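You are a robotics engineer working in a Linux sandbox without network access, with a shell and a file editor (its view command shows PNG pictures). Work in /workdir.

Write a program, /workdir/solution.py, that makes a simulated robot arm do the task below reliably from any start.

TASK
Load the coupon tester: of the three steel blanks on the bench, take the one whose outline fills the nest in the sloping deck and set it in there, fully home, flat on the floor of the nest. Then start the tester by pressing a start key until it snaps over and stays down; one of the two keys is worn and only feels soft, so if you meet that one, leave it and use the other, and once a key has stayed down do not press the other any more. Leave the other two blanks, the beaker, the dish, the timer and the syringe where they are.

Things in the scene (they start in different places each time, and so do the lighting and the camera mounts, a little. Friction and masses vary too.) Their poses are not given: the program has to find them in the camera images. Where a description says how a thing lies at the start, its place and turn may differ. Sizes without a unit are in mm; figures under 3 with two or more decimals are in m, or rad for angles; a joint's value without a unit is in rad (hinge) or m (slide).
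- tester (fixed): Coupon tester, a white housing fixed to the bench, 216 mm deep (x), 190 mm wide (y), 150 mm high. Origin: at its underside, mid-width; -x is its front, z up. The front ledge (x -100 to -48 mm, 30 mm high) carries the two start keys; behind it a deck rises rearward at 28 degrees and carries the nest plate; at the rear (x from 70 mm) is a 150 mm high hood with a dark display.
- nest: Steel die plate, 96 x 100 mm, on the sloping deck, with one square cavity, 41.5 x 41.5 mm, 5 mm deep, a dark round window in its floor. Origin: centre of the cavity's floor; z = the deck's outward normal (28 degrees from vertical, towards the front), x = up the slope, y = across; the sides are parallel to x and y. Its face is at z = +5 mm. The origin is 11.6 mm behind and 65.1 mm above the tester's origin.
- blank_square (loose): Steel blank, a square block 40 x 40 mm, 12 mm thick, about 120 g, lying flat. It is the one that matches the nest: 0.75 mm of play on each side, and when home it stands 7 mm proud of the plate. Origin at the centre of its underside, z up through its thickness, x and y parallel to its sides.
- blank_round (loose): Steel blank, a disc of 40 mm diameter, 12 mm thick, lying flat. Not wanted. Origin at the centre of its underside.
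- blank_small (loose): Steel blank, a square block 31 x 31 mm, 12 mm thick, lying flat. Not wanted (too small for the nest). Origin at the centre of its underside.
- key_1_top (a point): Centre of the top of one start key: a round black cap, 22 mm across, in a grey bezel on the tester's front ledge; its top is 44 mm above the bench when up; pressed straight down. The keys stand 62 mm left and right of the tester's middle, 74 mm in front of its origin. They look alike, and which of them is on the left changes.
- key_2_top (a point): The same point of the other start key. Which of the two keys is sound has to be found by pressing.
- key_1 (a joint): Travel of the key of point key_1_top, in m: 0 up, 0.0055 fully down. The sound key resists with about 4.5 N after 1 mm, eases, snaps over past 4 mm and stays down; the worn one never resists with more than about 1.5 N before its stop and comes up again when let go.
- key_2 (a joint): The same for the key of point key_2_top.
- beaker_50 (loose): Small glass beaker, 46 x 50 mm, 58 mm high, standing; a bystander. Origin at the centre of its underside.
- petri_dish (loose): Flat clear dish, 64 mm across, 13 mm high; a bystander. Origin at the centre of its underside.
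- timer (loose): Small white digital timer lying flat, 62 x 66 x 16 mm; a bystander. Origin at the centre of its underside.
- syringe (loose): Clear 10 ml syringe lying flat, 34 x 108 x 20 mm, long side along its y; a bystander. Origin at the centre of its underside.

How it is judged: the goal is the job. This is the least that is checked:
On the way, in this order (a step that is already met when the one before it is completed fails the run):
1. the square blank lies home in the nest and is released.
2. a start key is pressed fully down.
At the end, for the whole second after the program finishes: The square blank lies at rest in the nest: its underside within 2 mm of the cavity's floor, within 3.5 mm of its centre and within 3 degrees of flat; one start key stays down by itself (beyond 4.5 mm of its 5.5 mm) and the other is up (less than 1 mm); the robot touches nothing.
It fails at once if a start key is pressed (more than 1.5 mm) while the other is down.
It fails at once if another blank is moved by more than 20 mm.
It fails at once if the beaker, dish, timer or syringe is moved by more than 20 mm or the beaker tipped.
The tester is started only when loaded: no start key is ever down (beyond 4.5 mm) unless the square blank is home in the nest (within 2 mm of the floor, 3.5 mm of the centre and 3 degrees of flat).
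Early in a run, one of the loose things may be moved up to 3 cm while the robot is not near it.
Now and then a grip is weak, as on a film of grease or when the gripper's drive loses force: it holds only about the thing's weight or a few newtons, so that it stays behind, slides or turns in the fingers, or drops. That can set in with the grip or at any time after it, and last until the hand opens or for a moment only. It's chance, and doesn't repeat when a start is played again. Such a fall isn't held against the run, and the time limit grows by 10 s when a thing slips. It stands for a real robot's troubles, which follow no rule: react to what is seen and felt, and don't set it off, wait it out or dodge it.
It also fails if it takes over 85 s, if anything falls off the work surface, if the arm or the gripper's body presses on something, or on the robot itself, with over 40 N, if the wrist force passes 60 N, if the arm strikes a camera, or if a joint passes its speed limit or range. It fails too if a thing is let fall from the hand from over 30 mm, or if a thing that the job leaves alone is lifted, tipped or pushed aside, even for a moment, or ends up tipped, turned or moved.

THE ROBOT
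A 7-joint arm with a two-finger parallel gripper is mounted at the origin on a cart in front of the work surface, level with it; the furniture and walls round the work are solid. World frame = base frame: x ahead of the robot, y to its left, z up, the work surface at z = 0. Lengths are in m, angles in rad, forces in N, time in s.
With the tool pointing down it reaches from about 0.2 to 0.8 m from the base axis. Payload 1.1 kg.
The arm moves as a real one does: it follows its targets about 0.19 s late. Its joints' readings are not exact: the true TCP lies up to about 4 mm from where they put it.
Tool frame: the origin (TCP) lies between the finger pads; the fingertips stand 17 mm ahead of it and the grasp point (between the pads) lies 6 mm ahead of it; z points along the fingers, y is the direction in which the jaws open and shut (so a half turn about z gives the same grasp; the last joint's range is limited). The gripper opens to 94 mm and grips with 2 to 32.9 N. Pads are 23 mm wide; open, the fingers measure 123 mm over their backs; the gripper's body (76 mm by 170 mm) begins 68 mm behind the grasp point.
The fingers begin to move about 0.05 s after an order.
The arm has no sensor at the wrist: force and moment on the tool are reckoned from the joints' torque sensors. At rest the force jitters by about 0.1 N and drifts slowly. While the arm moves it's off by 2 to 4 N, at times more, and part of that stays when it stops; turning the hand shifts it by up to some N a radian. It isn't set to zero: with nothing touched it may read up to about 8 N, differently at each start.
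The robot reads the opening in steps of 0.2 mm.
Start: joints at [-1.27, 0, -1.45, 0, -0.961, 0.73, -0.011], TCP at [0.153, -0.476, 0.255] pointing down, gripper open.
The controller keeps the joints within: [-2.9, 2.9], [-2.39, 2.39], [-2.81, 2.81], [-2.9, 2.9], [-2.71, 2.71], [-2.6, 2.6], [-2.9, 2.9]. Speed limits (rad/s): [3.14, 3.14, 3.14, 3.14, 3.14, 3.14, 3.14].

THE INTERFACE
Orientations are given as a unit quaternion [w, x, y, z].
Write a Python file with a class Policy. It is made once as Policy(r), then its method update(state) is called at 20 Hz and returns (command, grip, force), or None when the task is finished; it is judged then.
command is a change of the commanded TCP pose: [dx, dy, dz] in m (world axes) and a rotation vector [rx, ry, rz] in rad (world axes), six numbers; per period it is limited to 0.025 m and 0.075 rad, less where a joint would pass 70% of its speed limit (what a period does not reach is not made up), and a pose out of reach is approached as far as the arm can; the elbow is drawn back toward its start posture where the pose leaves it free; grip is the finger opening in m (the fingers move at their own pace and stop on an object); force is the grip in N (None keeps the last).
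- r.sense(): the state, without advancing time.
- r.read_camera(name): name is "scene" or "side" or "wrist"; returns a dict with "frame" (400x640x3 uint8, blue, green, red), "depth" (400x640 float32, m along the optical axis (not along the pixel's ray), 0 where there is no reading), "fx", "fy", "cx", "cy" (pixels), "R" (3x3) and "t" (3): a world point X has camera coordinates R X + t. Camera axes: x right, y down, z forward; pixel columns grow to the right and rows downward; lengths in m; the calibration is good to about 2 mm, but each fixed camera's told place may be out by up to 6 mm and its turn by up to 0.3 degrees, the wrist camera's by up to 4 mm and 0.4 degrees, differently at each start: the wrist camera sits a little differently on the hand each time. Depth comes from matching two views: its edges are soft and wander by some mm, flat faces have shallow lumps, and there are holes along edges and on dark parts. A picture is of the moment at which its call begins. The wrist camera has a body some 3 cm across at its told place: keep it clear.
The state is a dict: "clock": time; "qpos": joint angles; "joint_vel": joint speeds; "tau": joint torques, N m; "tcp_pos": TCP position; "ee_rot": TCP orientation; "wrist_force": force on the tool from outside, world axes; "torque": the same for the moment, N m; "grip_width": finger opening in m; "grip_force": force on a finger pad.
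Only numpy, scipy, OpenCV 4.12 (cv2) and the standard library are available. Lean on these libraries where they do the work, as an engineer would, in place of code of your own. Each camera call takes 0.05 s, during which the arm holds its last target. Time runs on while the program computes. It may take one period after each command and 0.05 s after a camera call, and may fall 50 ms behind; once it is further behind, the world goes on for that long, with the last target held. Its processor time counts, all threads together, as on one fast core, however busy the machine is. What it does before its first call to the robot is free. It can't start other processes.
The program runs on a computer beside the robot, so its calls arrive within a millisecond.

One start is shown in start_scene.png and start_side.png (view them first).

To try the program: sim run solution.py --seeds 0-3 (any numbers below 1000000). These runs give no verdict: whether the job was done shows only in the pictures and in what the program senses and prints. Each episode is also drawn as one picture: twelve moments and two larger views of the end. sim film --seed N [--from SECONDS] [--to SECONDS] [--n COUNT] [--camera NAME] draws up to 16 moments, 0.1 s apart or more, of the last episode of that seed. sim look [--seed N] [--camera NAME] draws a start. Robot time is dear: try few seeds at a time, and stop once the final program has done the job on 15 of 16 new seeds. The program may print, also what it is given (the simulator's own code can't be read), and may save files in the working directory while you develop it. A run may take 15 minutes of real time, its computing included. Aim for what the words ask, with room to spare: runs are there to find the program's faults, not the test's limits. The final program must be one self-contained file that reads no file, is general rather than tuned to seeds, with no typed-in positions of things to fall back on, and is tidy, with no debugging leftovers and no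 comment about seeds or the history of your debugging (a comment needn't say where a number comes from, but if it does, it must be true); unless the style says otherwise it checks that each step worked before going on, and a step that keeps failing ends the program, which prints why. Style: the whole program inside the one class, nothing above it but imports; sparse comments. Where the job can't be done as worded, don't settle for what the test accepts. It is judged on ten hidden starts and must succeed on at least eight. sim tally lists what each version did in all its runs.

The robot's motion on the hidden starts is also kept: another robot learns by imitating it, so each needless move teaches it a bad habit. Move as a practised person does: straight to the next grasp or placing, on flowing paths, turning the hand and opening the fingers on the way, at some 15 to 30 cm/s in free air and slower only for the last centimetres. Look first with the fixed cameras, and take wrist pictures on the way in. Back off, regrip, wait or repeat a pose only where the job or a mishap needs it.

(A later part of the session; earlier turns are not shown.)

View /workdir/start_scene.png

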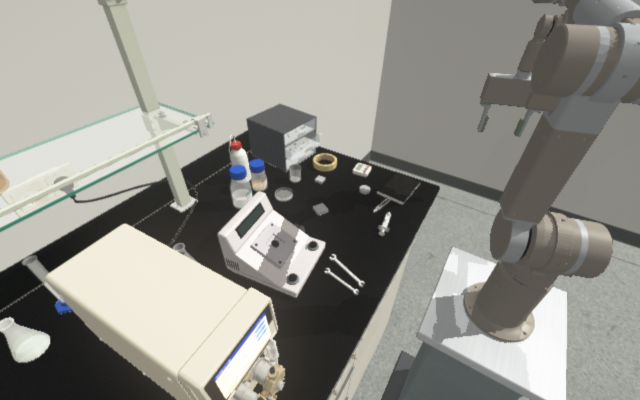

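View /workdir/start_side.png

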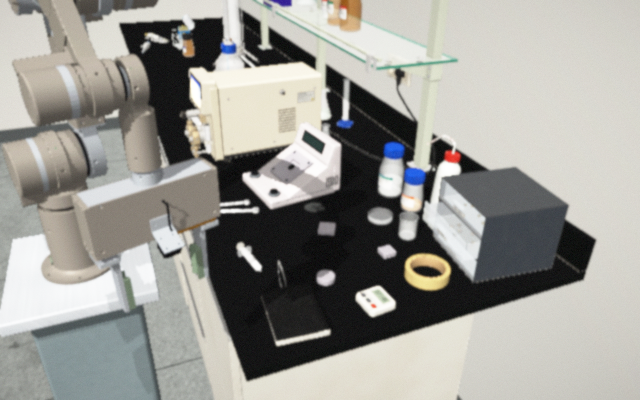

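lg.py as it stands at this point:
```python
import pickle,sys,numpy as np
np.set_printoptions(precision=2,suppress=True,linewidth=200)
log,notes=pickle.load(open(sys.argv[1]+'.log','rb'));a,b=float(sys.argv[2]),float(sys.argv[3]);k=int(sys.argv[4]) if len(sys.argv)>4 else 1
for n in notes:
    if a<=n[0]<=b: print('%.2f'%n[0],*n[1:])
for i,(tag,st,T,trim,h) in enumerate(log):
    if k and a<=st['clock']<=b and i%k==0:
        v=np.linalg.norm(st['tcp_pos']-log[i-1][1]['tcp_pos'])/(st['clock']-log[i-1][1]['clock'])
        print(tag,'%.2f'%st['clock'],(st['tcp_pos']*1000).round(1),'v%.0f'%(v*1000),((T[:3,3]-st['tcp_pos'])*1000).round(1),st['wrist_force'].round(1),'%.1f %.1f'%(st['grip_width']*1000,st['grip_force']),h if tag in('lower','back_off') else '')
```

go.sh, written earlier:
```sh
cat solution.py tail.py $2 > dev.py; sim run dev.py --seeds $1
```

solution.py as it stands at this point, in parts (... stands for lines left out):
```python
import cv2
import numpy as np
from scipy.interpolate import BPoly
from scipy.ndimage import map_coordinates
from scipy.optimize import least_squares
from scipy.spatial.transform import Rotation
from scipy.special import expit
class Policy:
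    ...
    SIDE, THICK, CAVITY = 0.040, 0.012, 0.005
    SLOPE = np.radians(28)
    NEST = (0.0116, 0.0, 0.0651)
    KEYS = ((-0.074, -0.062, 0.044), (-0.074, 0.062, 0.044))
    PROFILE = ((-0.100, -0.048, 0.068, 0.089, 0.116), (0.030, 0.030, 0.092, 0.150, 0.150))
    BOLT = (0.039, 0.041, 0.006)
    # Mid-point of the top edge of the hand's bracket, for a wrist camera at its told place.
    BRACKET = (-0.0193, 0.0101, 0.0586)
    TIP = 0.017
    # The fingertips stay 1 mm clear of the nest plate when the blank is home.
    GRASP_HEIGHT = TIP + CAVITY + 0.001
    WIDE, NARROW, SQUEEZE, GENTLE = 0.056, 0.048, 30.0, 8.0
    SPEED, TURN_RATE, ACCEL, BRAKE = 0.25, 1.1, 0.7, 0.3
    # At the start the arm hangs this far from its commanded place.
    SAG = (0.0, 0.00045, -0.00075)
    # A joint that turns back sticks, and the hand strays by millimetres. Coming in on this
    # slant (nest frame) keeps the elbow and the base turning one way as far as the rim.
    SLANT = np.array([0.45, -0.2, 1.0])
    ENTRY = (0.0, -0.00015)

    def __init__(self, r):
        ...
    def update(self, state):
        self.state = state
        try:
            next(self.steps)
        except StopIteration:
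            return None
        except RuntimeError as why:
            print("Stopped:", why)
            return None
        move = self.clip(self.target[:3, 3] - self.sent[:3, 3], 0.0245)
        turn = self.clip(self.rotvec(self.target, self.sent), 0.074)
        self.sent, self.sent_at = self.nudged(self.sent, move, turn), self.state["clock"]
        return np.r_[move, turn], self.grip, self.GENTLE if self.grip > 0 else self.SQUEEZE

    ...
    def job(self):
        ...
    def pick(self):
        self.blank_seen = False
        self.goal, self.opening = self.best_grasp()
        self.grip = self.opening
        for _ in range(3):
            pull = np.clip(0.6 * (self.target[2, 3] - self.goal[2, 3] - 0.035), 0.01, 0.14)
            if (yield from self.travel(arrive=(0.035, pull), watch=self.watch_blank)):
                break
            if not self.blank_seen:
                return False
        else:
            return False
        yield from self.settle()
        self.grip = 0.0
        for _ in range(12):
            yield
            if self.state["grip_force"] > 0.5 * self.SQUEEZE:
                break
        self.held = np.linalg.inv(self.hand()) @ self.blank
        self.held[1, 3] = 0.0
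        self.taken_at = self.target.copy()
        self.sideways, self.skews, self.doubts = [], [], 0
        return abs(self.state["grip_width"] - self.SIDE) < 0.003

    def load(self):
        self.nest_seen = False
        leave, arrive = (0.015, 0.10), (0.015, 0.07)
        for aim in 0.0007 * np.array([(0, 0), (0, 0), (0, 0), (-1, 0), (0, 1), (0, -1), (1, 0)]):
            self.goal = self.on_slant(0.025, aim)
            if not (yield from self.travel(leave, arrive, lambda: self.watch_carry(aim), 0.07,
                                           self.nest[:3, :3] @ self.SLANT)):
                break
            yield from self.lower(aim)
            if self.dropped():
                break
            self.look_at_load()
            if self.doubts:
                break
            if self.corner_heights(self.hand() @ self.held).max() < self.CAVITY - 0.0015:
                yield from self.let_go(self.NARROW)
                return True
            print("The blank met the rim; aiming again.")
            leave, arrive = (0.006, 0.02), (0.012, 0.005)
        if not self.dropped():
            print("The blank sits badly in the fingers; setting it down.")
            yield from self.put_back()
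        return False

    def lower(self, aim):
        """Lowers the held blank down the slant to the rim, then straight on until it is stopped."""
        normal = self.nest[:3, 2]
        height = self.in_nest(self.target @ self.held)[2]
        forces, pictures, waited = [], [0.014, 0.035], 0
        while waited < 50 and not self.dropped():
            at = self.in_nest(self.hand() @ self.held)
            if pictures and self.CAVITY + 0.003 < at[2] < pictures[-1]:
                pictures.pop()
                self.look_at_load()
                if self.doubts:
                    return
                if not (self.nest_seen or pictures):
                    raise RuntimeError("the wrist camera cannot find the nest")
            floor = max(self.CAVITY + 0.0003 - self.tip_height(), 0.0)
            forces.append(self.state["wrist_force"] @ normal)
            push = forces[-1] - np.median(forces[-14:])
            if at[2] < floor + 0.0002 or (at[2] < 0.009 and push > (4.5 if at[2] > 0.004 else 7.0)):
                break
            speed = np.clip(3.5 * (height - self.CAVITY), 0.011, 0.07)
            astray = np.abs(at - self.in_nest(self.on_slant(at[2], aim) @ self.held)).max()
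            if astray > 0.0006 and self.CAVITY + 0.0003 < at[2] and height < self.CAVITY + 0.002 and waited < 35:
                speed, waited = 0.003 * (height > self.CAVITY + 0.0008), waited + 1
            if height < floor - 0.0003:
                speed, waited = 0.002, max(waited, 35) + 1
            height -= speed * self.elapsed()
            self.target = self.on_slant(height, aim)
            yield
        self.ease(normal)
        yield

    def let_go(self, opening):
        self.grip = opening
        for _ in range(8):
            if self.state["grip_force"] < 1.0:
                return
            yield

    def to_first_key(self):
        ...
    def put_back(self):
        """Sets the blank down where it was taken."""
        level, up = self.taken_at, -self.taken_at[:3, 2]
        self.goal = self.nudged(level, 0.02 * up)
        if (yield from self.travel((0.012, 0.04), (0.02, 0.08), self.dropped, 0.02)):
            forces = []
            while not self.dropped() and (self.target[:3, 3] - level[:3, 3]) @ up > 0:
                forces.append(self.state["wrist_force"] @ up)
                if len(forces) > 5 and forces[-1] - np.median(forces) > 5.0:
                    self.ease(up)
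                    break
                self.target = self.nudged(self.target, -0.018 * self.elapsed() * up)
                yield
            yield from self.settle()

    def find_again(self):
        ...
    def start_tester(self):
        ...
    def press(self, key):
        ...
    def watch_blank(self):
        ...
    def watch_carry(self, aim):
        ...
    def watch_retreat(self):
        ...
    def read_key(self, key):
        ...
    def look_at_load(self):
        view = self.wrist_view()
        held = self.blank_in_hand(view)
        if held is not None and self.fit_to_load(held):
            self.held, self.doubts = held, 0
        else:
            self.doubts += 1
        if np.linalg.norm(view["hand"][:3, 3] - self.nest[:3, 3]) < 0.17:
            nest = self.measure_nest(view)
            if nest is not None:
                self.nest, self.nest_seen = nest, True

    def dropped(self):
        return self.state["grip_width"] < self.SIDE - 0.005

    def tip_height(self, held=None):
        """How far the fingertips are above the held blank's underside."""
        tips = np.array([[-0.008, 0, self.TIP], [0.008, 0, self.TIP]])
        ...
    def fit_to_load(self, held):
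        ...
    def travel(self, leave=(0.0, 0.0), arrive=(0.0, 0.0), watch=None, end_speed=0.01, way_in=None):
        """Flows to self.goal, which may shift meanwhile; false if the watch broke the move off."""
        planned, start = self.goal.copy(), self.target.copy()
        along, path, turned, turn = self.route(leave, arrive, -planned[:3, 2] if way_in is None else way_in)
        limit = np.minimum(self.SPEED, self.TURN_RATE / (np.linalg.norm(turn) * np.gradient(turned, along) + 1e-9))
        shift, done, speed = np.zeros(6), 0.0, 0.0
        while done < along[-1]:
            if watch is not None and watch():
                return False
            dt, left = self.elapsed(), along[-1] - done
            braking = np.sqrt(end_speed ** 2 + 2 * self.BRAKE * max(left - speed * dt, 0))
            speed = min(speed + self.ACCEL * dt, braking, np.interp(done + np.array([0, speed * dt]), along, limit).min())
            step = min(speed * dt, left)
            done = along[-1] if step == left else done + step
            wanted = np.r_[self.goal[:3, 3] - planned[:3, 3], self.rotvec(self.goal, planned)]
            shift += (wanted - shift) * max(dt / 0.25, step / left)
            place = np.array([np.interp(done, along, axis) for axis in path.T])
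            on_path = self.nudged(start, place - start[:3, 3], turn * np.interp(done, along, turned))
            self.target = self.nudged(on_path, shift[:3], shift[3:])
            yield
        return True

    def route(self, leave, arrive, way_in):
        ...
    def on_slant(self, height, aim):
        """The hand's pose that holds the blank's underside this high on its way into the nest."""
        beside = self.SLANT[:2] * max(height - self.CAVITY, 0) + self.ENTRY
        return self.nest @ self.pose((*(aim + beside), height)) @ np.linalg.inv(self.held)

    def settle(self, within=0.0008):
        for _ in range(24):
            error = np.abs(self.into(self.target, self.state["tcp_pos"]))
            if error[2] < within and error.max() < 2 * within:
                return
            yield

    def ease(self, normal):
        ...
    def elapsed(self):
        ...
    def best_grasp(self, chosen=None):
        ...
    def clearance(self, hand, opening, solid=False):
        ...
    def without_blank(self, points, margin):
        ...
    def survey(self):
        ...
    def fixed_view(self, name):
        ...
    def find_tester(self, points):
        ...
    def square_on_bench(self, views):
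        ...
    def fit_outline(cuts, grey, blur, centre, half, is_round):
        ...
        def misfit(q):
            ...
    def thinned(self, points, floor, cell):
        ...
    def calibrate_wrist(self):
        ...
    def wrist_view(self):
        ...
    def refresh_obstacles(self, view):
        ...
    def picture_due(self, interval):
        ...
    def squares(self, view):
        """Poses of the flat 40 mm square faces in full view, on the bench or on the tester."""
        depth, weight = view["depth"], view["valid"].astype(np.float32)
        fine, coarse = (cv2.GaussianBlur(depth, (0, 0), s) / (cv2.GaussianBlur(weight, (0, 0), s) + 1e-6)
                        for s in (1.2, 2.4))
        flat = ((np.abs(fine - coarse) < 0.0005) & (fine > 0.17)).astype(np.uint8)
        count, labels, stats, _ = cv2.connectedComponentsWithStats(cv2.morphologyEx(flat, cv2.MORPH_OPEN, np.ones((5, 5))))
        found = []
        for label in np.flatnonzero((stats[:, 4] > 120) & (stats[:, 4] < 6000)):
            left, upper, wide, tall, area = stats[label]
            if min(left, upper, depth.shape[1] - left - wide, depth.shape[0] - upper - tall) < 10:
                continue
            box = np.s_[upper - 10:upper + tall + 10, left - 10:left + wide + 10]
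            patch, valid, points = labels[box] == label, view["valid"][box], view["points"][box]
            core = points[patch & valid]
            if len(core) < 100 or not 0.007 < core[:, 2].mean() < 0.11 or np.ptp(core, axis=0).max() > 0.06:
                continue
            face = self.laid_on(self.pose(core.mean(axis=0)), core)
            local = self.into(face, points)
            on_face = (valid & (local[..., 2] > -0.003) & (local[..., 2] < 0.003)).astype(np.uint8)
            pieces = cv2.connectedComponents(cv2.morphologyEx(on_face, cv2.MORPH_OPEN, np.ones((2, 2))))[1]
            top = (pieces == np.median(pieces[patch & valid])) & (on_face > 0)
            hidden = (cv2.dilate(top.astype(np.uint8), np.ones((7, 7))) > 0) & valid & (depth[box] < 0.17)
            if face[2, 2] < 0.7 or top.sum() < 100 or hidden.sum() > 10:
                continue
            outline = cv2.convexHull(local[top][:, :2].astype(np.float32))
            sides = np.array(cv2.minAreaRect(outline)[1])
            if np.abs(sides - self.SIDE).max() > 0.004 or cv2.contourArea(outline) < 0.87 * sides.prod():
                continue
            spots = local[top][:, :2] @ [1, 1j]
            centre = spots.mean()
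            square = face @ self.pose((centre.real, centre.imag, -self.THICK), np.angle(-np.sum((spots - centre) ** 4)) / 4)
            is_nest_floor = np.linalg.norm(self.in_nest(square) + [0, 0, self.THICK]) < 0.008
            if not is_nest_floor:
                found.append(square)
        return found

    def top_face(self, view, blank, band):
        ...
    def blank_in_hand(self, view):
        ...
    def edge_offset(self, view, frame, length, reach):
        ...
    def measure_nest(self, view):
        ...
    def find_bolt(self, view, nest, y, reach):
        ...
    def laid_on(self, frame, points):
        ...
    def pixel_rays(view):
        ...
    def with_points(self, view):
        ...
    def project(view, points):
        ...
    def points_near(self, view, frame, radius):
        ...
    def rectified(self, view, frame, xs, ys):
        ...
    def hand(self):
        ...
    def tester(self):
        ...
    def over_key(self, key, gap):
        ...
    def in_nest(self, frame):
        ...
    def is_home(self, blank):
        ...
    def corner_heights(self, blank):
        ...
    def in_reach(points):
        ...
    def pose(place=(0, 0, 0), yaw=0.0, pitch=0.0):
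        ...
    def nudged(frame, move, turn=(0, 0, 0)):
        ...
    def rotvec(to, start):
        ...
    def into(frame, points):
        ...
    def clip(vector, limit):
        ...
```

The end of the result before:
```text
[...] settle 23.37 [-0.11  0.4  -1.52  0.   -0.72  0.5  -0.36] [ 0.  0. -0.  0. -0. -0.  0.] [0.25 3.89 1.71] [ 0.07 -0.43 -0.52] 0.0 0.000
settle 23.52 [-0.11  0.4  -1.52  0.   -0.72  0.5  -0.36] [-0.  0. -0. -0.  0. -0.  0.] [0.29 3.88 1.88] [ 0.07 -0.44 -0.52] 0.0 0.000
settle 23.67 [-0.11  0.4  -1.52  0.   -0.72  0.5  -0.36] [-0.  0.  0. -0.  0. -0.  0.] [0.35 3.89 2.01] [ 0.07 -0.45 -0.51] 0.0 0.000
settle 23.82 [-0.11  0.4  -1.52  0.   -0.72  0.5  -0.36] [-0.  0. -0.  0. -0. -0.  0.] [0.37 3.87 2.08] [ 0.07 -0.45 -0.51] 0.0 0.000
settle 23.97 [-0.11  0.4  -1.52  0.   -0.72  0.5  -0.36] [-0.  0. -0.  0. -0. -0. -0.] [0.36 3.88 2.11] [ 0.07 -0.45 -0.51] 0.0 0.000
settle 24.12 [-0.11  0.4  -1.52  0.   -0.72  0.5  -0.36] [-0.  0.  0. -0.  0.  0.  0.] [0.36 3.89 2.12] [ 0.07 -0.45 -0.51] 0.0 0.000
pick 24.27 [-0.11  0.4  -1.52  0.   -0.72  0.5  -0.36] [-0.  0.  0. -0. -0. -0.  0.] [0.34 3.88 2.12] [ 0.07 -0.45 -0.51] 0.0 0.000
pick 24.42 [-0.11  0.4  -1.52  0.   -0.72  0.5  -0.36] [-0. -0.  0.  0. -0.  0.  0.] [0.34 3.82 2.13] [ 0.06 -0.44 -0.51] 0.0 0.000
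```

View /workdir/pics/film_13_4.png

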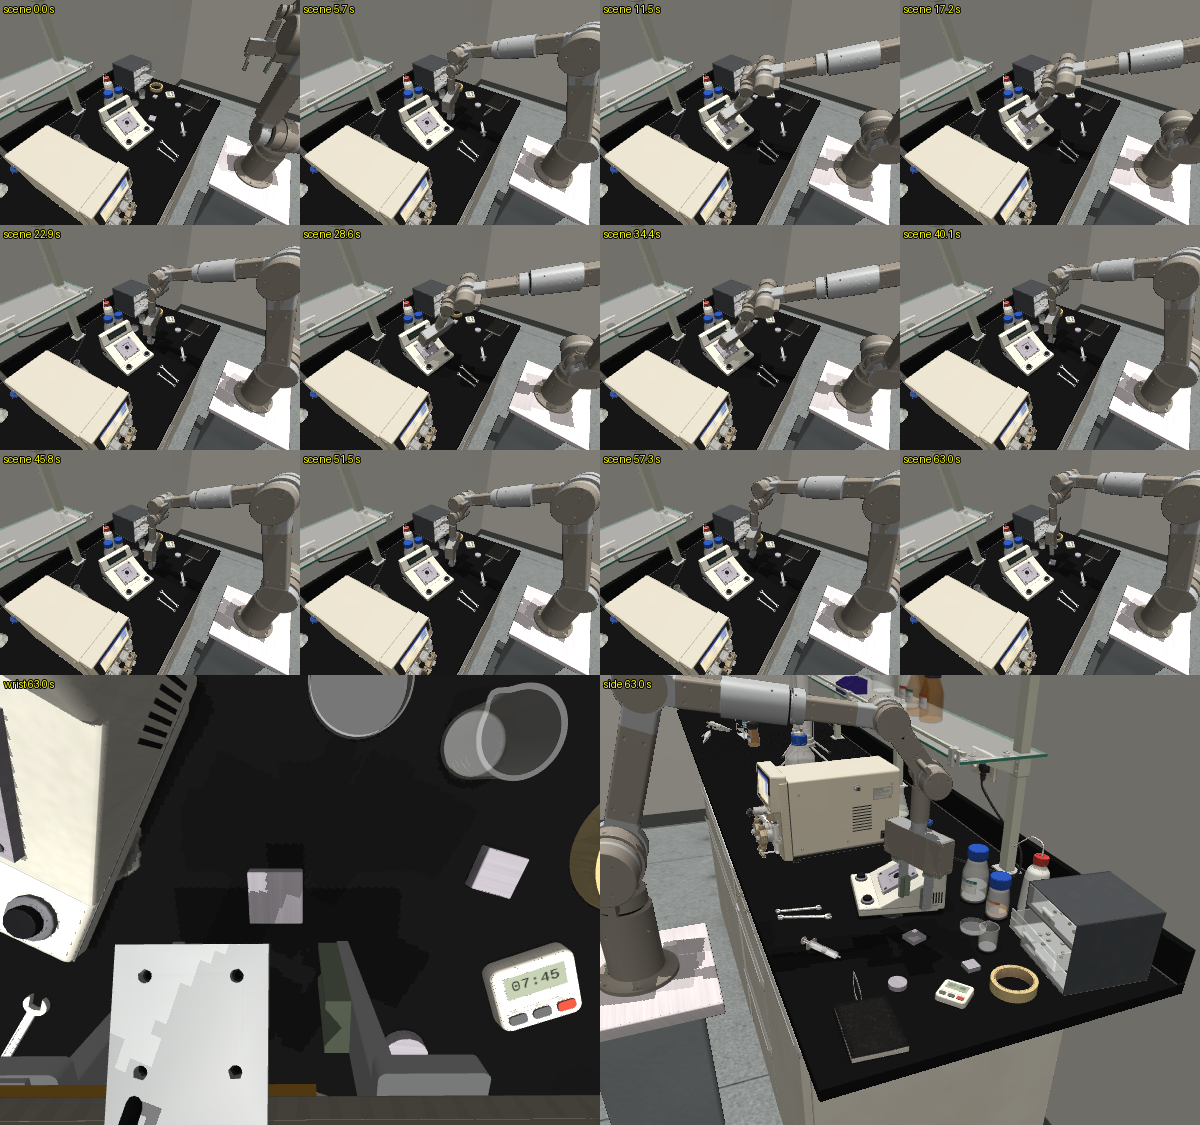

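```bash
cd /workdir; python3 - <<'E'
import pickle,numpy as np
np.set_printoptions(precision=3,suppress=True,linewidth=200)
l=pickle.load(open('d/r19820_1638.log','rb'))[0]
for x in l:
    t=x[1]['clock']
    if 5.9<t<8.2 or 11.2<t<12.8: print(x[0],'%.2f'%t,x[1]['joint_vel'],x[4],x[1]['wrist_force'].round(1))
E
python3 lg.py d/r19820_1638 13 19 2 | cut -c1-120
```

```text
load 5.94 [ 0.587 -0.003 -0.032 -0.391  0.016 -0.001  0.786] [41.88, -71.02, 64.69, -0.58, 1.03, 0.33] [-2.3 -3.8 -3.3]
load 5.99 [ 0.528  0.016 -0.    -0.346  0.033 -0.004  0.701] [40.09, -59.14, 66.68, -0.66, 0.66, 0.33] [-1.8 -4.6 -1.9]
load 6.04 [ 0.468  0.08  -0.    -0.311  0.051  0.002  0.623] [36.52, -43.82, 66.54, -1.39, 0.87, -0.54] [-0.2 -4.6 -2.7]
load 6.14 [ 0.308  0.144 -0.    -0.199  0.05  -0.023  0.403] [33.58, -35.79, 64.71, -1.35, 0.81, -0.57] [-2.2 -4.5 -1.7]
load 6.19 [ 0.242  0.145 -0.041 -0.178  0.092 -0.089  0.361] [31.2, -29.44, 62.32, -1.34, 0.72, -0.54] [-2.7 -4.4 -1.3]
load 6.24 [ 0.2    0.166 -0.092 -0.167  0.127 -0.143  0.302] [28.88, -23.73, 58.51, -1.29, 0.52, -0.44] [-1.3 -3.3 -1.9]
load 6.29 [ 0.161  0.181 -0.123 -0.159  0.142 -0.162  0.25 ] [25.82, -19.04, 53.4, -1.17, 0.36, -0.35] [-1.6 -4.6 -1. ]
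load 6.34 [ 0.126  0.185 -0.131 -0.145  0.137 -0.158  0.199] [22.32, -15.38, 47.56, -0.98, 0.25, -0.29] [-1.5 -2.7 -0.8]
load 6.39 [ 0.1    0.175 -0.121 -0.12   0.124 -0.145  0.16 ] [15.18, -10.75, 36.06, -0.5, 0.0, -0.02] [-2.9 -2.  -2.4]
lower 6.49 [ 0.059  0.122 -0.079 -0.074  0.085 -0.098  0.095] [10.52, -7.6, 28.51, -0.24, -0.25, 0.63] [-0.7 -3.2 -1.3]
lower 6.59 [ 0.04   0.061  0.002 -0.047  0.028 -0.017  0.064] [9.38, -6.61, 26.77, -0.17, -0.23, 0.6] [-2.4 -5.  -1.7]
lower 6.64 [ 0.05   0.096  0.001 -0.089  0.046  0.001  0.123] [8.83, -5.73, 25.39, -0.16, -0.24, 0.55] [-1.7 -5.3 -0.9]
lower 6.69 [ 0.056  0.159 -0.    -0.115  0.042  0.001  0.129] [7.16, -5.27, 22.49, -0.1, -0.15, 0.37] [-2.3 -4.2 -0.3]
lower 6.74 [ 0.047  0.163 -0.    -0.089  0.038  0.     0.112] [4.64, -5.02, 18.77, -0.0, 0.04, 0.13] [-2.4 -3.8 -0.7]
lower 6.79 [ 0.035  0.134 -0.001 -0.064  0.038  0.001  0.091] [2.25, -4.8, 15.37, 0.05, 0.24, -0.05] [-1.4 -3.7 -2.1]
lower 6.84 [ 0.025  0.101  0.022 -0.048  0.032 -0.032  0.072] [1.21, -3.77, 11.34, 0.12, 0.6, -1.11] [-2.6 -3.8 -2.7]
lower 6.94 [ 0.011  0.045  0.024 -0.028  0.028 -0.022  0.035] [1.87, -2.94, 10.46, 0.12, 0.5, -1.07] [-2.8 -2.9 -2.4]
lower 6.99 [ 0.001  0.009 -0.004  0.004  0.034 -0.081  0.   ] [2.6, -2.1, 9.91, 0.14, 0.36, -0.96] [-3.9 -3.8 -3.7]
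lower 7.04 [ 0.003  0.004 -0.004  0.003  0.066 -0.118 -0.069] [4.71, -0.42, 10.05, 0.2, 0.02, -0.68] [-3.2 -4.6 -2.5]
lower 7.09 [ 0.001  0.001  0.     0.034  0.048 -0.079 -0.051] [6.65, 1.38, 10.14, 0.36, -0.3, -0.39] [-3.2 -5.6 -2.4]
lower 7.14 [ 0.001  0.002 -0.023  0.059  0.033 -0.056 -0.03 ] [7.34, 3.03, 10.08, 0.38, -0.45, -0.13] [-2.5 -5.2 -3.1]
lower 7.19 [ 0.001 -0.001 -0.043  0.044  0.013 -0.031 -0.018] [6.5, 3.9, 9.53, 0.36, -0.44, 0.03] [-2.7 -4.9 -2.3]
lower 7.24 [ 0.001 -0.    -0.045  0.026  0.005 -0.02  -0.009] [5.09, 4.07, 8.82, 0.36, -0.35, 0.09] [-2.8 -4.7 -2.1]
lower 7.29 [-0.018 -0.001 -0.034  0.017  0.007 -0.015 -0.004] [3.94, 3.83, 8.14, 0.35, -0.28, 0.1] [-2.7 -4.4 -2.9]
lower 7.34 [-0.024  0.001 -0.025  0.008  0.006 -0.01  -0.001] [3.3, 3.17, 7.56, 0.3, -0.23, 0.1] [-2.5 -3.9 -1.9]
lower 7.39 [-0.023 -0.    -0.018  0.005  0.005 -0.009  0.   ] [2.99, 2.46, 7.11, 0.24, -0.2, 0.08] [-1.6 -3.8 -2.8]
lower 7.44 [-0.02   0.    -0.012  0.005  0.003 -0.008 -0.001] [2.87, 1.81, 6.77, 0.19, -0.19, 0.06] [-2.6 -2.9 -2. ]
lower 7.49 [-0.017  0.    -0.01   0.003  0.002 -0.006 -0.001] [2.8, 1.28, 6.5, 0.14, -0.18, 0.04] [-1.8 -2.1 -1.9]
lower 7.54 [-0.012  0.    -0.007  0.004  0.001 -0.004 -0.001] [2.74, 0.86, 6.3, 0.1, -0.17, 0.03] [-2.2 -1.8 -2. ]
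lower 7.59 [-0.01  -0.    -0.004  0.003 -0.001 -0.004  0.001] [2.69, 0.52, 6.16, 0.07, -0.16, 0.02] [-2.2 -2.4 -2.4]
lower 7.64 [-0.007  0.001 -0.003  0.003 -0.    -0.001 -0.   ] [2.65, 0.28, 6.04, 0.05, -0.15, 0.01] [-2.  -2.  -2.7]
lower 7.69 [-0.005  0.001 -0.002  0.001 -0.001 -0.002 -0.   ] [2.6, 0.1, 5.96, 0.03, -0.14, 0.01] [-2.5 -2.7 -2.4]
lower 7.74 [-0.003  0.001 -0.003  0.002 -0.    -0.002  0.   ] [2.57, -0.02, 5.9, 0.02, -0.14, 0.01] [-2.6 -2.5 -2.4]
lower 7.79 [-0.002  0.001 -0.002  0.     0.001 -0.004  0.   ] [2.55, -0.1, 5.86, 0.01, -0.14, 0.0] [-2.8 -2.5 -2.2]
lower 7.84 [-0.001  0.    -0.002 -0.001  0.    -0.006  0.   ] [2.56, -0.1, 5.83, 0.01, -0.14, 0.01] [-2.6 -2.6 -2.7]
lower 7.89 [-0.002 -0.    -0.002 -0.     0.01  -0.002 -0.   ] [2.61, -0.1, 5.8, 0.01, -0.15, 0.02] [-3.  -2.5 -2.5]
lower 7.94 [-0.003 -0.001 -0.    -0.001  0.019 -0.012 -0.   ] [2.99, 0.13, 5.82, 0.0, -0.21, 0.06] [-2.8 -2.5 -2.3]
lower 7.99 [-0.004  0.021 -0.001  0.001  0.014 -0.009 -0.001] [3.21, 0.35, 5.56, 0.0, -0.25, 0.09] [-2.3 -2.5 -2.6]
lower 8.04 [-0.003  0.028  0.    -0.     0.004 -0.004 -0.004] [2.87, 0.27, 4.91, 0.01, -0.21, 0.08] [-2.6 -2.5 -1.5]
lower 8.09 [-0.     0.011  0.001 -0.002  0.007  0.001 -0.   ] [2.7, 0.27, 4.49, 0.02, -0.19, 0.07] [-6.2 -2.4  5.7]
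load 8.14 [ 0.     0.004  0.001  0.001  0.004  0.    -0.   ] [2.88, 0.44, 4.27, -0.01, -2.01, 0.51] [-8.1 -2.4  7.7]
lower 11.24 [ 0.033  0.073  0.001 -0.039  0.045 -0.041  0.053] [6.14, -4.44, 14.55, -0.34, -0.09, -0.11] [-1.7 -4.6 -1. ]
lower 11.29 [ 0.03   0.057 -0.002 -0.031  0.038 -0.036  0.043] [6.05, -2.42, 12.25, -0.21, -0.25, -0.59] [-2.5 -3.7 -2. ]
lower 11.39 [ 0.019  0.032 -0.001 -0.018  0.021 -0.022  0.019] [5.9, -1.56, 11.47, -0.17, -0.3, -0.55] [-2.9 -3.5 -2.1]
lower 11.44 [-0.003  0.014 -0.03  -0.003  0.034 -0.051  0.   ] [5.8, -0.89, 10.82, -0.12, -0.35, -0.48] [-2.1 -3.4 -1.2]
lower 11.49 [-0.001  0.003 -0.05  -0.001  0.032 -0.048 -0.069] [5.44, -0.48, 10.07, -0.01, -0.43, -0.39] [-3.3 -4.  -1.6]
lower 11.54 [-0.001  0.003 -0.046  0.027  0.018 -0.035 -0.053] [4.58, -0.32, 9.26, 0.19, -0.44, -0.33] [-1.5 -4.  -1.2]
lower 11.59 [ 0.001  0.004 -0.034  0.06   0.016 -0.025 -0.036] [3.32, 0.21, 8.54, 0.25, -0.37, -0.22] [-1.6 -2.7 -1.4]
lower 11.64 [-0.001  0.006 -0.023  0.046  0.011 -0.018 -0.021] [2.2, 0.81, 7.97, 0.24, -0.29, -0.11] [-2.7 -3.8 -0.4]
lower 11.69 [-0.     0.007 -0.013  0.026  0.008 -0.012 -0.013] [1.46, 1.24, 7.53, 0.24, -0.24, -0.04] [-2.  -3.7 -0.6]
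lower 11.74 [ 0.     0.007 -0.008  0.015  0.006 -0.009 -0.006] [1.02, 1.5, 7.2, 0.23, -0.21, 0.0] [-2.7 -4.5 -1.1]
lower 11.79 [ 0.     0.006 -0.006  0.009  0.007 -0.006 -0.002] [0.74, 1.69, 6.95, 0.23, -0.19, 0.03] [-3.4 -4.7 -1.3]
lower 11.84 [ 0.001  0.005 -0.004  0.009  0.004 -0.004 -0.001] [0.5, 1.81, 6.73, 0.22, -0.18, 0.05] [-3.2 -4.3 -1.4]
lower 11.89 [-0.     0.004 -0.003  0.007  0.002 -0.002 -0.002] [0.27, 1.9, 6.56, 0.22, -0.16, 0.06] [-3.1 -4.4 -1.4]
lower 11.94 [-0.     0.002 -0.002  0.006  0.002 -0.001 -0.   ] [0.11, 1.95, 6.44, 0.21, -0.14, 0.07] [-2.6 -4.  -1.9]
lower 11.99 [ 0.001  0.    -0.002  0.005  0.002 -0.002 -0.001] [-0.01, 1.99, 6.36, 0.21, -0.14, 0.08] [-2.3 -3.9 -1.1]
lower 12.04 [ 0.001  0.001 -0.001  0.004 -0.    -0.    -0.001] [-0.1, 2.03, 6.31, 0.2, -0.13, 0.08] [-2.3 -3.9 -1.6]
lower 12.09 [-0.014  0.001 -0.001  0.004  0.001 -0.002 -0.001] [-0.08, 1.99, 6.28, 0.19, -0.13, 0.09] [-2.2 -3.7 -1.4]
lower 12.14 [-0.017  0.001 -0.001  0.002  0.002  0.001 -0.   ] [0.06, 1.51, 6.18, 0.15, -0.12, 0.07] [-2.2 -4.1 -1.7]
lower 12.19 [-0.015 -0.    -0.     0.001 -0.001  0.    -0.001] [0.2, 1.01, 6.07, 0.11, -0.12, 0.05] [-1.9 -3.  -1.9]
lower 12.24 [-0.012  0.001  0.001  0.001  0.001  0.001 -0.001] [0.31, 0.61, 5.97, 0.08, -0.12, 0.03] [-1.8 -3.  -1.9]
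lower 12.29 [-0.009  0.001 -0.001  0.001 -0.     0.001 -0.   ] [0.39, 0.3, 5.91, 0.05, -0.11, 0.02] [-2.9 -3.6 -1.7]
lower 12.34 [-0.007  0.001 -0.     0.002  0.    -0.     0.   ] [0.44, 0.09, 5.85, 0.03, -0.11, 0.01] [-3.1 -3.3 -2.2]
lower 12.39 [-0.004  0.    -0.001  0.001  0.001  0.     0.   ] [0.48, -0.05, 5.82, 0.01, -0.11, 0.0] [-2.6 -3.2 -2.3]
lower 12.44 [-0.002  0.003 -0.001  0.001 -0.    -0.003 -0.002] [0.5, -0.14, 5.78, 0.01, -0.11, -0.0] [-2.4 -3.2 -2.4]
lower 12.49 [-0.     0.009 -0.    -0.     0.001  0.    -0.001] [0.33, -0.21, 5.6, 0.01, -0.09, -0.01] [-2.4 -2.7 -2.1]
lower 12.54 [-0.001  0.018 -0.001 -0.001  0.016 -0.011 -0.001] [0.25, -0.15, 5.28, 0.01, -0.09, -0.0] [-3.3 -3.3 -2.1]
lower 12.59 [-0.003  0.021 -0.001  0.001  0.015 -0.009 -0.001] [0.24, -0.0, 4.83, 0.02, -0.1, 0.02] [-3.1 -3.6 -0.7]
lower 12.64 [-0.003  0.024  0.002  0.001  0.01  -0.008  0.   ] [0.06, 0.07, 4.28, 0.03, -0.09, 0.02] [-2.8 -4.  -0.4]
lower 12.69 [-0.004  0.024  0.001 -0.     0.01  -0.008 -0.   ] [-0.19, 0.02, 3.66, 0.03, -0.07, 0.02] [-2.7 -4.  -1. ]
lower 12.74 [-0.006  0.026 -0.001  0.001  0.011 -0.008 -0.001] [-0.46, -0.02, 3.02, 0.04, -0.05, 0.01] [-3.1 -2.7 -1.1]
lower 12.79 [-0.005  0.025  0.    -0.001  0.012 -0.008  0.001] [-0.7, -0.05, 2.37, 0.04, -0.02, 0.01] [-3.5 -2.6 -0.1]
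13.04 load [-2.1, 0.03, -23.41, -0.28, 1.19, -0.17] [629.53, 177.06, 65.22, -5.71, -28.53, 0.05]
13.64 top [-0.07, -0.05, 0.02, -0.0, 0.33, -0.25]
load 13.14 [619.2 178.1  86.5] v1 [ 0.6 -0.4  0.5] [-5.1 -4.4  5.3] 39.9 8.0 
to_first_key 13.24 [619.  178.   85.8] v8 [-1.7 -0.2  5.7] [-2.3 -4.2 -0.6] 46.7 0.0 
to_first_key 13.34 [619.  178.   85.8] v1 [-7.8  0.  16.4] [-1.5 -4.4 -0.5] 47.9 0.0 
to_first_key 13.44 [618.4 177.3  87.8] v42 [-19.8  -2.8  28.2] [-2.  -3.5 -3. ] 47.9 0.0 
to_first_key 13.54 [611.1 174.5  95.6] v131 [-26.2  -7.8  27. ] [-0.7 -4.  -3.2] 48.1 0.0 
to_first_key 13.64 [597.4 172.4 104.7] v166 [-30.8 -20.3  16.7] [-1.  -2.9 -2.5] 43.5 0.0 
to_first_key 13.79 [583.6 164.8 120.6] v128 [-28.6 -23.5  -5.8] [-0.1 -1.3 -1.7] 16.0 0.0 
to_first_key 13.89 [570.2 154.9 121.3] v181 [-24.1 -23.  -16.6] [-0.2 -1.3 -0.7] 2.2 0.0 
to_first_key 13.99 [559.3 144.6 116.1] v155 [-18.4 -18.3 -22.5] [ 1.  -3.   1.9] 0.5 0.0 
to_first_key 14.09 [550.7 135.1 106.7] v159 [-11.7 -11.  -23.5] [-0.3 -2.1  0.9] 0.5 0.0 
to_first_key 14.19 [545.6 128.9  98. ] v89 [ -6.7  -5.  -22.9] [-0.5 -3.1  1.5] 0.5 0.0 
to_first_key 14.29 [542.4 125.7  90.2] v101 [ -3.5  -1.8 -20.5] [ 0.  -3.9  0.4] 0.5 0.0 
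to_first_key 14.39 [539.2 124.3  80.4] v100 [ -0.4  -0.5 -13.5] [-0.4 -3.5  0.9] 0.5 0.0 
press 14.49 [538.6 124.   73. ] v65 [ 0.2 -0.2 -8. ] [-0.6 -3.2  1.2] 0.5 0.0 
press 14.59 [538.6 124.   68.8] v36 [ 0.2 -0.1 -5.7] [-1.3 -2.5  0.2] 0.5 0.0 
press 14.69 [538.8 124.   66.2] v24 [-0.  -0.1 -4.7] [-1.3 -4.4  1.2] 0.5 0.0 
press 14.79 [538.9 124.   64.1] v21 [-0.1 -0.1 -3.4] [-1.6 -4.4  2. ] 0.5 0.0 
press 14.89 [538.9 123.9  62.4] v15 [-0.1 -0.1 -2.6] [-1.2 -2.9  2.8] 0.5 0.0 
press 14.99 [538.9 123.9  61.2] v11 [-0.1 -0.1 -2.3] [-2.2 -3.8  2.6] 0.5 0.0 
press 15.09 [538.9 123.9  60.2] v9 [-0.1 -0.1 -2.2] [-2.  -3.2  2.2] 0.5 0.3 
press 15.19 [538.9 123.9  59.3] v9 [-0.1 -0.  -2.3] [-2.6 -3.1  2.3] 0.5 0.3 
press 15.29 [539.  123.9  58.4] v9 [-0.1 -0.1 -2.3] [-2.2 -3.2  2.3] 0.5 0.4 
press 15.39 [538.9 123.9  57.5] v10 [-0.1 -0.  -2.2] [-1.4 -3.3  1.2] 0.5 0.5 
press 15.49 [538.9 123.9  56.6] v9 [-0.1 -0.1 -2.2] [-1.8 -3.3  2.2] 0.5 0.6 
press 15.59 [538.9 123.9  55.7] v9 [-0.1 -0.1 -2.2] [-1.  -3.3  2. ] 0.5 0.6 
press 15.69 [538.9 123.9  54.8] v9 [-0.1 -0.  -2.2] [-1.4 -4.   4.2] 0.5 1.6 
 15.79 [539.  123.9  54.7] v0 [-0.2 -0.1  5.3] [-3.  -4.2  8.6] 0.5 3.8 
 15.89 [539.  123.9  54.7] v0 [-0.   1.4 17.3] [-3.2 -4.3  9. ] 0.5 4.0 
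 15.99 [538.8 123.9  54.8] v4 [ 1.7 16.7 28.3] [ 1.7 -3.2  2.3] 0.5 0.7 
 16.09 [535.8 123.5  60.2] v85 [ 7.  40.6 29.7] [-1.1 -4.6 -1.1] 0.5 0.0 
 16.19 [539.  133.9  73.2] v205 [ 6.9 61.4 20.3] [-0.8 -5.  -1.6] 0.5 0.0 
 16.34 [545.7 164.   91.9] v210 [ 2.  49.5  1.3] [-1.1 -6.3 -1.6] 0.5 0.0 
 16.44 [546.1 185.1  95. ] v214 [ 3.1 43.6 -3.9] [-0.4 -5.   0.3] 0.5 0.0 
 16.54 [547.4 205.   95. ] v194 [ 3.  35.3 -8.2] [ 0.4 -4.7 -0.3] 0.5 0.0 
 16.64 [549.2 222.2  92.7] v167 [  1.9  24.4 -13.1] [-0.3 -4.3  1.5] 0.5 0.0 
 16.74 [550.3 235.5  88. ] v133 [  0.8  11.7 -15.3] [-0.8 -5.2  1.8] 0.5 0.0 
 16.84 [550.  243.1  81.2] v94 [  1.1   4.1 -12.8] [-1.1 -3.3  2.2] 0.5 0.0 
 16.94 [550.5 246.2  75.1] v61 [ 0.6  1.  -9. ] [-1.2 -3.5  1. ] 0.5 0.0 
press 17.04 [552.2 247.6  71.9] v33 [-1.2 -0.4 -6.9] [-2.  -4.8 -0. ] 0.5 0.0 
press 17.14 [553.5 248.2  70.3] v17 [-2.4 -1.  -7.3] [-2.  -4.6  1.8] 0.5 0.0 
press 17.24 [553.6 248.2  68.4] v25 [-2.5 -1.  -6.9] [ 0.  -2.8  0.1] 0.5 0.0 
press 17.34 [552.5 247.8  65.3] v33 [-1.4 -0.6 -4.7] [-0.5 -2.5  0.8] 0.5 0.0 
press 17.44 [551.8 247.5  62.9] v22 [-0.7 -0.3 -3.2] [-0.9 -3.9  0.9] 0.5 0.0 
press 17.54 [551.5 247.5  61.4] v13 [-0.4 -0.2 -2.6] [-0.4 -3.6  0.1] 0.5 0.0 
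press 17.64 [551.4 247.5  60.4] v10 [-0.3 -0.2 -2.4] [-0.9 -3.1  0.3] 0.5 0.0 
press 17.74 [551.4 247.4  59.8] v3 [-0.3 -0.2 -2.8] [-1.5 -4.   3.4] 0.5 1.6 
press 17.84 [551.4 247.5  59.3] v7 [-0.3 -0.2 -3.1] [-2.2 -3.7  3.8] 0.5 2.2 
press 17.94 [551.3 247.4  58.2] v12 [-0.3 -0.2 -2.9] [-1.5 -3.7  4.5] 0.5 2.0 
press 18.04 [551.3 247.4  56.6] v18 [-0.2 -0.2 -2.2] [-0.9 -4.1  1.4] 0.5 0.4 
press 18.14 [551.  247.3  54.8] v16 [ 0.1 -0.1 -1.3] [-1.  -4.3  1.2] 0.5 0.0 
 18.24 [551.  247.3  54.6] v0 [ 0.1 -0.1  5.3] [-2.3 -4.6  6.6] 0.5 2.5 
 18.34 [551.  247.3  54.6] v0 [ 0.1 -0.  17.3] [-2.1 -4.6  6.3] 0.5 2.3 
 18.44 [550.8 247.2  54.6] v4 [ 0.3  0.  28.2] [ 1.5 -2.8  1.9] 0.5 0.5 
 18.54 [547.  245.5  60. ] v86 [ 4.1  1.7 31.1] [-0.9 -3.6 -1.7] 0.5 0.0 
 18.64 [548.9 246.4  73.5] v147 [ 2.2  0.8 22.9] [-1.4 -3.8 -1.5] 0.5 0.0 
 18.79 [551.4 247.5  89.8] v80 [-0.3 -0.3  9.4] [-0.9 -4.6 -2. ] 0.5 0.0 
 18.89 [551.2 247.4  94.7] v43 [-0.1 -0.1  6.3] [ 0.2 -2.9 -1.5] 0.5 0.0
```

```bash
cd /workdir; python3 - <<'E'
s=open('solution.py').read()
def between(a,b,new):
    global s
    i=s.index(a);j=s.index(b,i);s=s[:i]+new+s[j:]
def rep(a,b):
    global s
    assert s.count(a)==1,(a,s.count(a));s=s.replace(a,b)
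rep("    SPEED, TURN_RATE, ACCEL, BRAKE = 0.25, 1.1, 0.7, 0.3\n",'''    SPEED, TURN_RATE, ACCEL, BRAKE = 0.25, 1.3, 0.7, 0.3
    # Bound on a joint's turn per metre of hand travel, and the most it is asked to turn in a period.
    JOINT_GEAR, JOINT_STEP = 3.5, 0.09
''')
between("        move = self.clip(self.target","        self.sent, self.sent_at = self.nudged",'''        move, turn = self.target[:3, 3] - self.sent[:3, 3], self.rotvec(self.target, self.sent)
        length, angle = np.linalg.norm(move), np.linalg.norm(turn)
        excess = max(1.0, length / 0.0245, angle / 0.074, (self.JOINT_GEAR * length + angle) / self.JOINT_STEP)
        move, turn = move / excess, turn / excess
''')
rep('''        limit = np.minimum(self.SPEED, self.TURN_RATE / (np.linalg.norm(turn) * np.gradient(turned, along) + 1e-9))
''','''        turning = np.linalg.norm(turn) * np.gradient(turned, along) + 1e-9
        limit = np.minimum(self.TURN_RATE / turning, 17 * self.JOINT_STEP / (self.JOINT_GEAR + turning)).clip(max=self.SPEED)
''')
rep("        yield from self.settle()\n        self.grip = 0.0\n",'''        if not (yield from self.settle()) and self.state["grip_force"] < 1.0:
            self.resync(self.target, self.hand())
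            yield from self.settle()
        self.grip = 0.0
''')
rep('''error.max() < 2 * within:
                return
            yield
''','''error.max() < 2.5 * within:
                return True
            yield
        return False

    def resync(self, expected, reached):
        """Books a lasting gap between target and hand as commands that were not carried out."""
        move, turn = reached[:3, 3] - expected[:3, 3], self.rotvec(reached, expected)
        self.sent = self.nudged(self.sent, move - self.clip(move, 0.0004), turn - self.clip(turn, 0.005))
''')
rep("        self.nest_seen = False\n        leave","        self.nest_seen = False\n        self.posture = self.nest @ np.linalg.inv(self.held)\n        leave")
rep("            yield from self.lower(aim)\n","            before_rim = yield from self.lower(aim)\n")
rep("            leave, arrive = (0.006, 0.02), (0.012, 0.005)\n",'''            if before_rim is not None:
                self.resync(*before_rim)
            leave, arrive = (0.006, 0.02), (0.03, 0.005)
''')
between('        """Lowers the held blank down','    def let_go','''        """Lowers the blank down the slant to the rim, then straight on until it is stopped.

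        Returns where the hand should have been and where it was just above the rim.
        """
        normal = self.nest[:3, 2]
        height = self.in_nest(self.target @ self.held)[2]
        forces, targets, pictures, before_rim = [], [], [0.016, 0.03], None
        patience, overrun = 24, 20
        while overrun and not self.dropped():
            at = self.in_nest(self.hand() @ self.held)
            if pictures and self.CAVITY + 0.002 < at[2] < pictures[-1]:
                pictures.pop()
                self.look_at_load()
                if self.doubts:
                    return None
            if not (self.nest_seen or pictures):
                raise RuntimeError("the wrist camera cannot find the nest")
            floor = max(self.CAVITY + 0.0003 - self.tip_height(), 0.0)
            forces.append(self.state["wrist_force"] @ normal)
            push = forces[-1] - np.median(forces[-14:])
            if at[2] < floor + 0.0002 or (at[2] < 0.009 and push > (4.5 if at[2] > 0.004 else 7.0)):
                break
            targets.append(self.target)
            speed = np.clip(3.5 * (height - self.CAVITY), 0.011, 0.07)
            if at[2] > self.CAVITY + 0.0004 and len(targets) > 5:
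                before_rim = targets[-5], self.hand()
                astray = np.abs(at - self.in_nest(self.on_slant(at[2], aim) @ self.held)).max()
                if astray > 0.0006 and height < self.CAVITY + 0.002 and patience:
                    speed, patience = 0.003 * (height > self.CAVITY + 0.0008), patience - 1
                    if astray > 0.001 and not patience:
                        return before_rim
            if height < floor - 0.0003:
                speed, overrun = 0.002, overrun - 1
            height -= speed * self.elapsed()
            self.target = self.on_slant(height, aim)
            yield
        self.ease(normal)
        yield
        return before_rim

''')
rep('"The blank met the rim; aiming again."','"The blank missed the cavity; aiming again."')
rep('''        return self.nest @ self.pose((*(aim + beside), height)) @ np.linalg.inv(self.held)
''','''        place = self.nest @ np.r_[aim + beside, height, 1.0]
        return self.nudged(self.posture, (place - (self.posture @ self.held)[:, 3])[:3])
''')
between("        if np.linalg.norm(view[\"hand\"][:3, 3] - self.nest","    def dropped",'''        first_sight = not self.nest_seen
        if np.linalg.norm(view["hand"][:3, 3] - self.nest[:3, 3]) < 0.17:
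            nest = self.measure_nest(view)
            if nest is not None:
                self.nest, self.nest_seen = nest, True
        # Chasing small tilts would make joints turn back; a spin needs the last joint only.
        turn = self.rotvec(self.nest @ np.linalg.inv(self.held), self.posture)
        spin = turn @ self.posture[:3, 2] * self.posture[:3, 2]
        follow_tilt = first_sight or np.linalg.norm(turn - spin) > np.radians(1.5)
        self.posture = self.nudged(self.posture, 0.0, turn if follow_tilt else spin)

''')
rep('''            is_nest_floor = np.linalg.norm(self.in_nest(square) + [0, 0, self.THICK]) < 0.008
''','''            if square[2, 2] > np.cos(np.radians(2.5)):
                square = self.pose(square[:3, 3], np.arctan2(square[1, 0], square[0, 0]))
            is_nest_floor = np.linalg.norm(self.in_nest(square) + [0, 0, self.THICK]) < 0.008
''')
rep("        self.held[1, 3] = 0.0\n","        self.held[1, 3] = 0.0\n")
open('solution.py','w').write(s)
t=open('tail.py').read()
t=t.replace("n,v,*x)","n,v if n!='lower' else '',*x)")
open('tail.py','w').write(t)
E
cat > inj2.py <<'E'

_B2=Policy
class Policy(_B2):
    n=0
    def load(s):
        s.n+=1
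        if s.n==1: s.sent=s.nudged(s.sent,(.001,.003,-.001),(0,0,.012))
        return (yield from super().load())
E
cat > ent.py <<'E'
import pickle,sys,numpy as np
l=pickle.load(open(sys.argv[1]+'.log','rb'))[0]
o=[]
for x in l:
    if x[0]=='lower' and x[4][2]>4: o.append('%.1f:(%.1f %.1f)'%(x[4][2],x[4][0]-.45*max(x[4][2]-5,0),x[4][1]+.2*max(x[4][2]-5,0)))
    elif o and x[0]!='lower': print(' '.join(o));o=[]
E
sh go.sh 4 inj2.py | tee d/out.txt; sh go.sh 5-7 | tee -a d/out.txt; for n in $(grep -o 'd/r[0-9_]*' d/out.txt); do echo $n; python3 ent.py $n; done
```

```text
seed 4: ran (16.12 s, 0.07 s of it while the program computed)
  peaks (forces smoothed over 0.04 s; joint_speed as a share of its limit): {'wrist_N': 6.79, 'joint_speed': 0.48}
  printed:
    survey 0.23 [557.02, -39.68, 0.0, 13.46, 0.0, 0.0]
    0.0-5.2 pick True [579.28, -48.72, -0.68, 13.66, 0.0, 0.0] w 39.6 open 0.056 room 14.7 mount [0.2, -1.8, 2.3]
    6.9-8.7 lower  rim None [0.61, -3.27, 6.75, -0.69, -0.26, -0.05] held [-1.37, -0.38, -23.57, 0.6, -0.02, -0.33] 4 7
    The blank missed the cavity; aiming again.
    9.5-11.4 lower  rim [0.17, -0.49] [-0.72, 0.33, 0.05, -0.06, 0.16, 0.16] held [-1.44, -0.34, -23.55, 0.62, 0.16, -0.1] 4 11
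    5.2-11.6 load True nest [625.7, 114.34, 65.27, -11.16, -28.21, -0.15] coarse [-2.53, -7.4, 1.15, -0.75, 0.21, -0.25]
       home check [0.09, 0.07, -0.04, -0.0, -0.41, 0.34]
    11.6-12.9 to_first_key True
    12.9-14.1 press True
    The tester is loaded and started.
    end 14.8 key_down True d/r20156_1749
seed 4 drawn, picture: /workdir/pics/film_14_4.png
1 run
seed 5: ran (15.35 s, 0.1 s of it while the program computed)
  peaks (forces smoothed over 0.04 s; joint_speed as a share of its limit): {'wrist_N': 8.67, 'joint_speed': 0.34}
  printed:
    survey 0.25 [671.8, -194.35, 0.0, 14.01, 0.0, 0.0]
    0.0-4.3 pick True [671.55, -197.29, -1.08, 11.81, 0.0, 0.0] w 39.6 open 0.056 room 12.8 mount [1.2, -3.4, 0.3]
    6.7-8.1 lower  rim [0.28, -0.06] [-0.76, 0.65, 0.11, 0.15, -0.41, 0.13] held [-1.51, -0.02, -23.57, -0.7, 0.27, -0.27] 5 9
    4.3-8.2 load True nest [629.48, 177.15, 65.26, -5.69, -28.36, 0.04] coarse [0.72, -5.7, -0.57, -0.64, 0.36, -0.38]
       home check [0.13, -0.05, -0.1, 0.0, -0.64, -0.25]
    8.2-9.6 to_first_key True
    9.6-10.8 press False
    12.2-13.3 press True
    The tester is loaded and started.
    end 14.1 key_down True d/r20215_1774
seed 6: ran (14.39 s, 0.09 s of it while the program computed)
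  peaks (forces smoothed over 0.04 s; joint_speed as a share of its limit): {'wrist_N': 15.1, 'joint_speed': 0.25}
  printed:
    survey 0.24 [578.08, -183.51, 0.0, 35.37, 0.0, 0.0]
    0.0-3.8 pick True [576.55, -185.77, -0.67, 36.83, 0.0, 0.0] w 39.4 open 0.056 room 18.4 mount [1.4, 0.4, -3.3]
    5.7-7.1 lower  rim [0.36, -0.14] [-0.72, 0.05, 0.02, 0.04, 0.24, -0.19] held [-1.63, -0.1, -23.47, 0.79, 0.19, 0.21] 4 8
    3.8-7.3 load True nest [598.39, 13.81, 65.38, -2.87, -28.46, -0.18] coarse [1.81, -0.13, -1.3, -0.25, 0.46, 0.04]
       home check [-0.04, 0.04, 0.11, 0.0, 0.19, 0.18]
    7.3-8.6 to_first_key True
    8.6-9.9 press False
    11.2-12.3 press True
    The tester is loaded and started.
    end 13.1 key_down True d/r20217_1775
seed 7: ran (11.9 s, 0.25 s of it while the program computed)
  peaks (forces smoothed over 0.04 s; joint_speed as a share of its limit): {'wrist_N': 11.25, 'joint_speed': 0.28}
  printed:
    survey 0.40 [484.68, -167.22, 0.0, -2.53, 0.0, 0.0]
    0.0-3.9 pick True [491.83, -169.64, -0.51, -2.76, 0.0, 0.0] w 39.6 open 0.056 room 24.1 mount [-1.2, -0.2, -1.3]
    5.8-7.2 lower  rim [0.39, -0.07] [-0.79, 0.52, 0.07, 0.09, 0.18, -0.17] held [-1.19, -0.49, -23.44, 0.22, 0.28, -0.34] 3 8
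    3.9-7.3 load True nest [641.46, 76.45, 65.08, -6.91, -28.52, -0.43] coarse [-4.23, -3.04, 2.3, -0.71, 0.53, 0.04]
       home check [-0.16, -0.01, 0.11, -0.0, 0.74, -0.07]
    7.3-8.7 to_first_key True
    8.7-9.8 press True
    The tester is loaded and started.
    end 10.6 key_down True d/r20212_1776
seed 5 drawn, picture: /workdir/pics/film_17_5.png
seed 6 drawn, picture: /workdir/pics/film_17_6.png
seed 7 drawn, picture: /workdir/pics/film_17_7.png
3 run
d/r20156_1749
41.0:(0.9 -8.4) 36.3:(0.8 -7.0) 32.0:(0.5 -6.0) 24.9:(0.3 -4.6) 21.9:(0.1 -4.2) 19.6:(-0.1 -3.9) 17.4:(-0.0 -3.5) 13.6:(-0.1 -3.3) 12.2:(-0.3 -3.3) 11.2:(-0.3 -3.2) 10.4:(-0.2 -3.1) 9.6:(-0.1 -3.0) 8.9:(-0.2 -2.9) 8.3:(-0.2 -2.9) 7.9:(-0.2 -3.0) 7.7:(-0.2 -2.9) 7.5:(-0.2 -2.9) 7.3:(-0.2 -2.9) 7.1:(-0.2 -2.9) 7.0:(-0.2 -2.9) 6.9:(-0.2 -3.0) 6.8:(-0.2 -3.0) 6.8:(-0.2 -3.0) 6.8:(-0.2 -3.0) 6.8:(-0.2 -3.0) 6.8:(-0.2 -3.0) 6.8:(-0.2 -3.0) 6.8:(-0.2 -2.9) 6.8:(-0.2 -2.9) 6.8:(-0.2 -2.9) 6.8:(-0.2 -3.0) 6.7:(-0.2 -3.0) 6.8:(-0.2 -2.9)
35.3:(1.2 3.9) 31.6:(0.8 2.6) 26.3:(0.3 0.9) 23.9:(0.5 0.4) 21.5:(0.5 -0.2) 19.0:(0.7 -0.7) 16.3:(0.8 -1.4) 12.1:(0.7 -2.5) 10.7:(0.7 -2.9) 9.7:(0.8 -3.0) 8.9:(1.1 -3.1) 8.1:(1.2 -3.3) 7.4:(1.3 -3.5) 6.8:(1.3 -3.6) 6.5:(1.0 -3.3) 6.3:(0.8 -2.7) 6.2:(0.6 -2.1) 6.1:(0.5 -1.6) 6.0:(0.3 -1.3) 5.9:(0.2 -1.0) 5.9:(0.1 -0.8) 5.9:(0.0 -0.7) 5.8:(0.0 -0.6) 5.8:(-0.0 -0.6) 5.7:(-0.0 -0.6) 5.4:(0.0 -0.6) 4.9:(0.2 -0.5) 4.4:(0.0 -0.4)
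d/r20215_1774
33.1:(0.8 -0.8) 27.3:(0.1 -0.8) 25.6:(0.4 -0.4) 23.9:(0.7 -0.0) 21.6:(1.1 0.3) 18.8:(0.9 0.3) 16.1:(0.4 -0.0) 12.1:(-0.0 -0.4) 10.9:(-0.0 -0.4) 10.0:(0.0 -0.3) 9.2:(0.2 -0.1) 8.5:(0.3 -0.1) 7.8:(0.3 -0.0) 7.1:(0.2 -0.0) 6.5:(0.2 -0.0) 5.9:(0.2 -0.1) 5.3:(0.3 -0.1) 4.7:(0.3 -0.1) 4.1:(0.1 0.0)
d/r20217_1775
32.2:(-0.7 -1.4) 27.1:(-0.8 -1.1) 25.2:(-0.1 -0.9) 23.4:(0.3 -0.6) 21.0:(0.8 -0.5) 18.3:(0.7 -0.4) 13.7:(-0.2 -0.3) 12.1:(-0.4 -0.3) 11.0:(-0.3 -0.2) 10.1:(-0.0 -0.1) 9.2:(0.2 -0.1) 8.3:(0.2 -0.1) 7.6:(0.2 -0.1) 7.0:(0.2 -0.1) 6.4:(0.2 -0.1) 5.9:(0.3 -0.1) 5.3:(0.3 -0.1) 4.7:(0.4 -0.1) 4.1:(0.3 -0.1)
d/r20212_1776
38.7:(-1.7 -0.0) 34.9:(-0.6 0.2) 31.8:(0.6 0.5) 26.0:(3.2 1.0) 23.1:(3.4 1.0) 20.3:(2.7 0.7) 17.7:(2.1 0.5) 13.3:(1.0 0.2) 11.7:(0.6 0.1) 10.6:(0.5 0.0) 9.7:(0.5 0.1) 8.8:(0.5 0.1) 8.0:(0.5 0.1) 7.2:(0.4 0.0) 6.6:(0.3 0.0) 6.0:(0.3 0.0) 5.4:(0.4 -0.1) 4.8:(0.4 -0.1) 4.2:(0.2 0.0)
```

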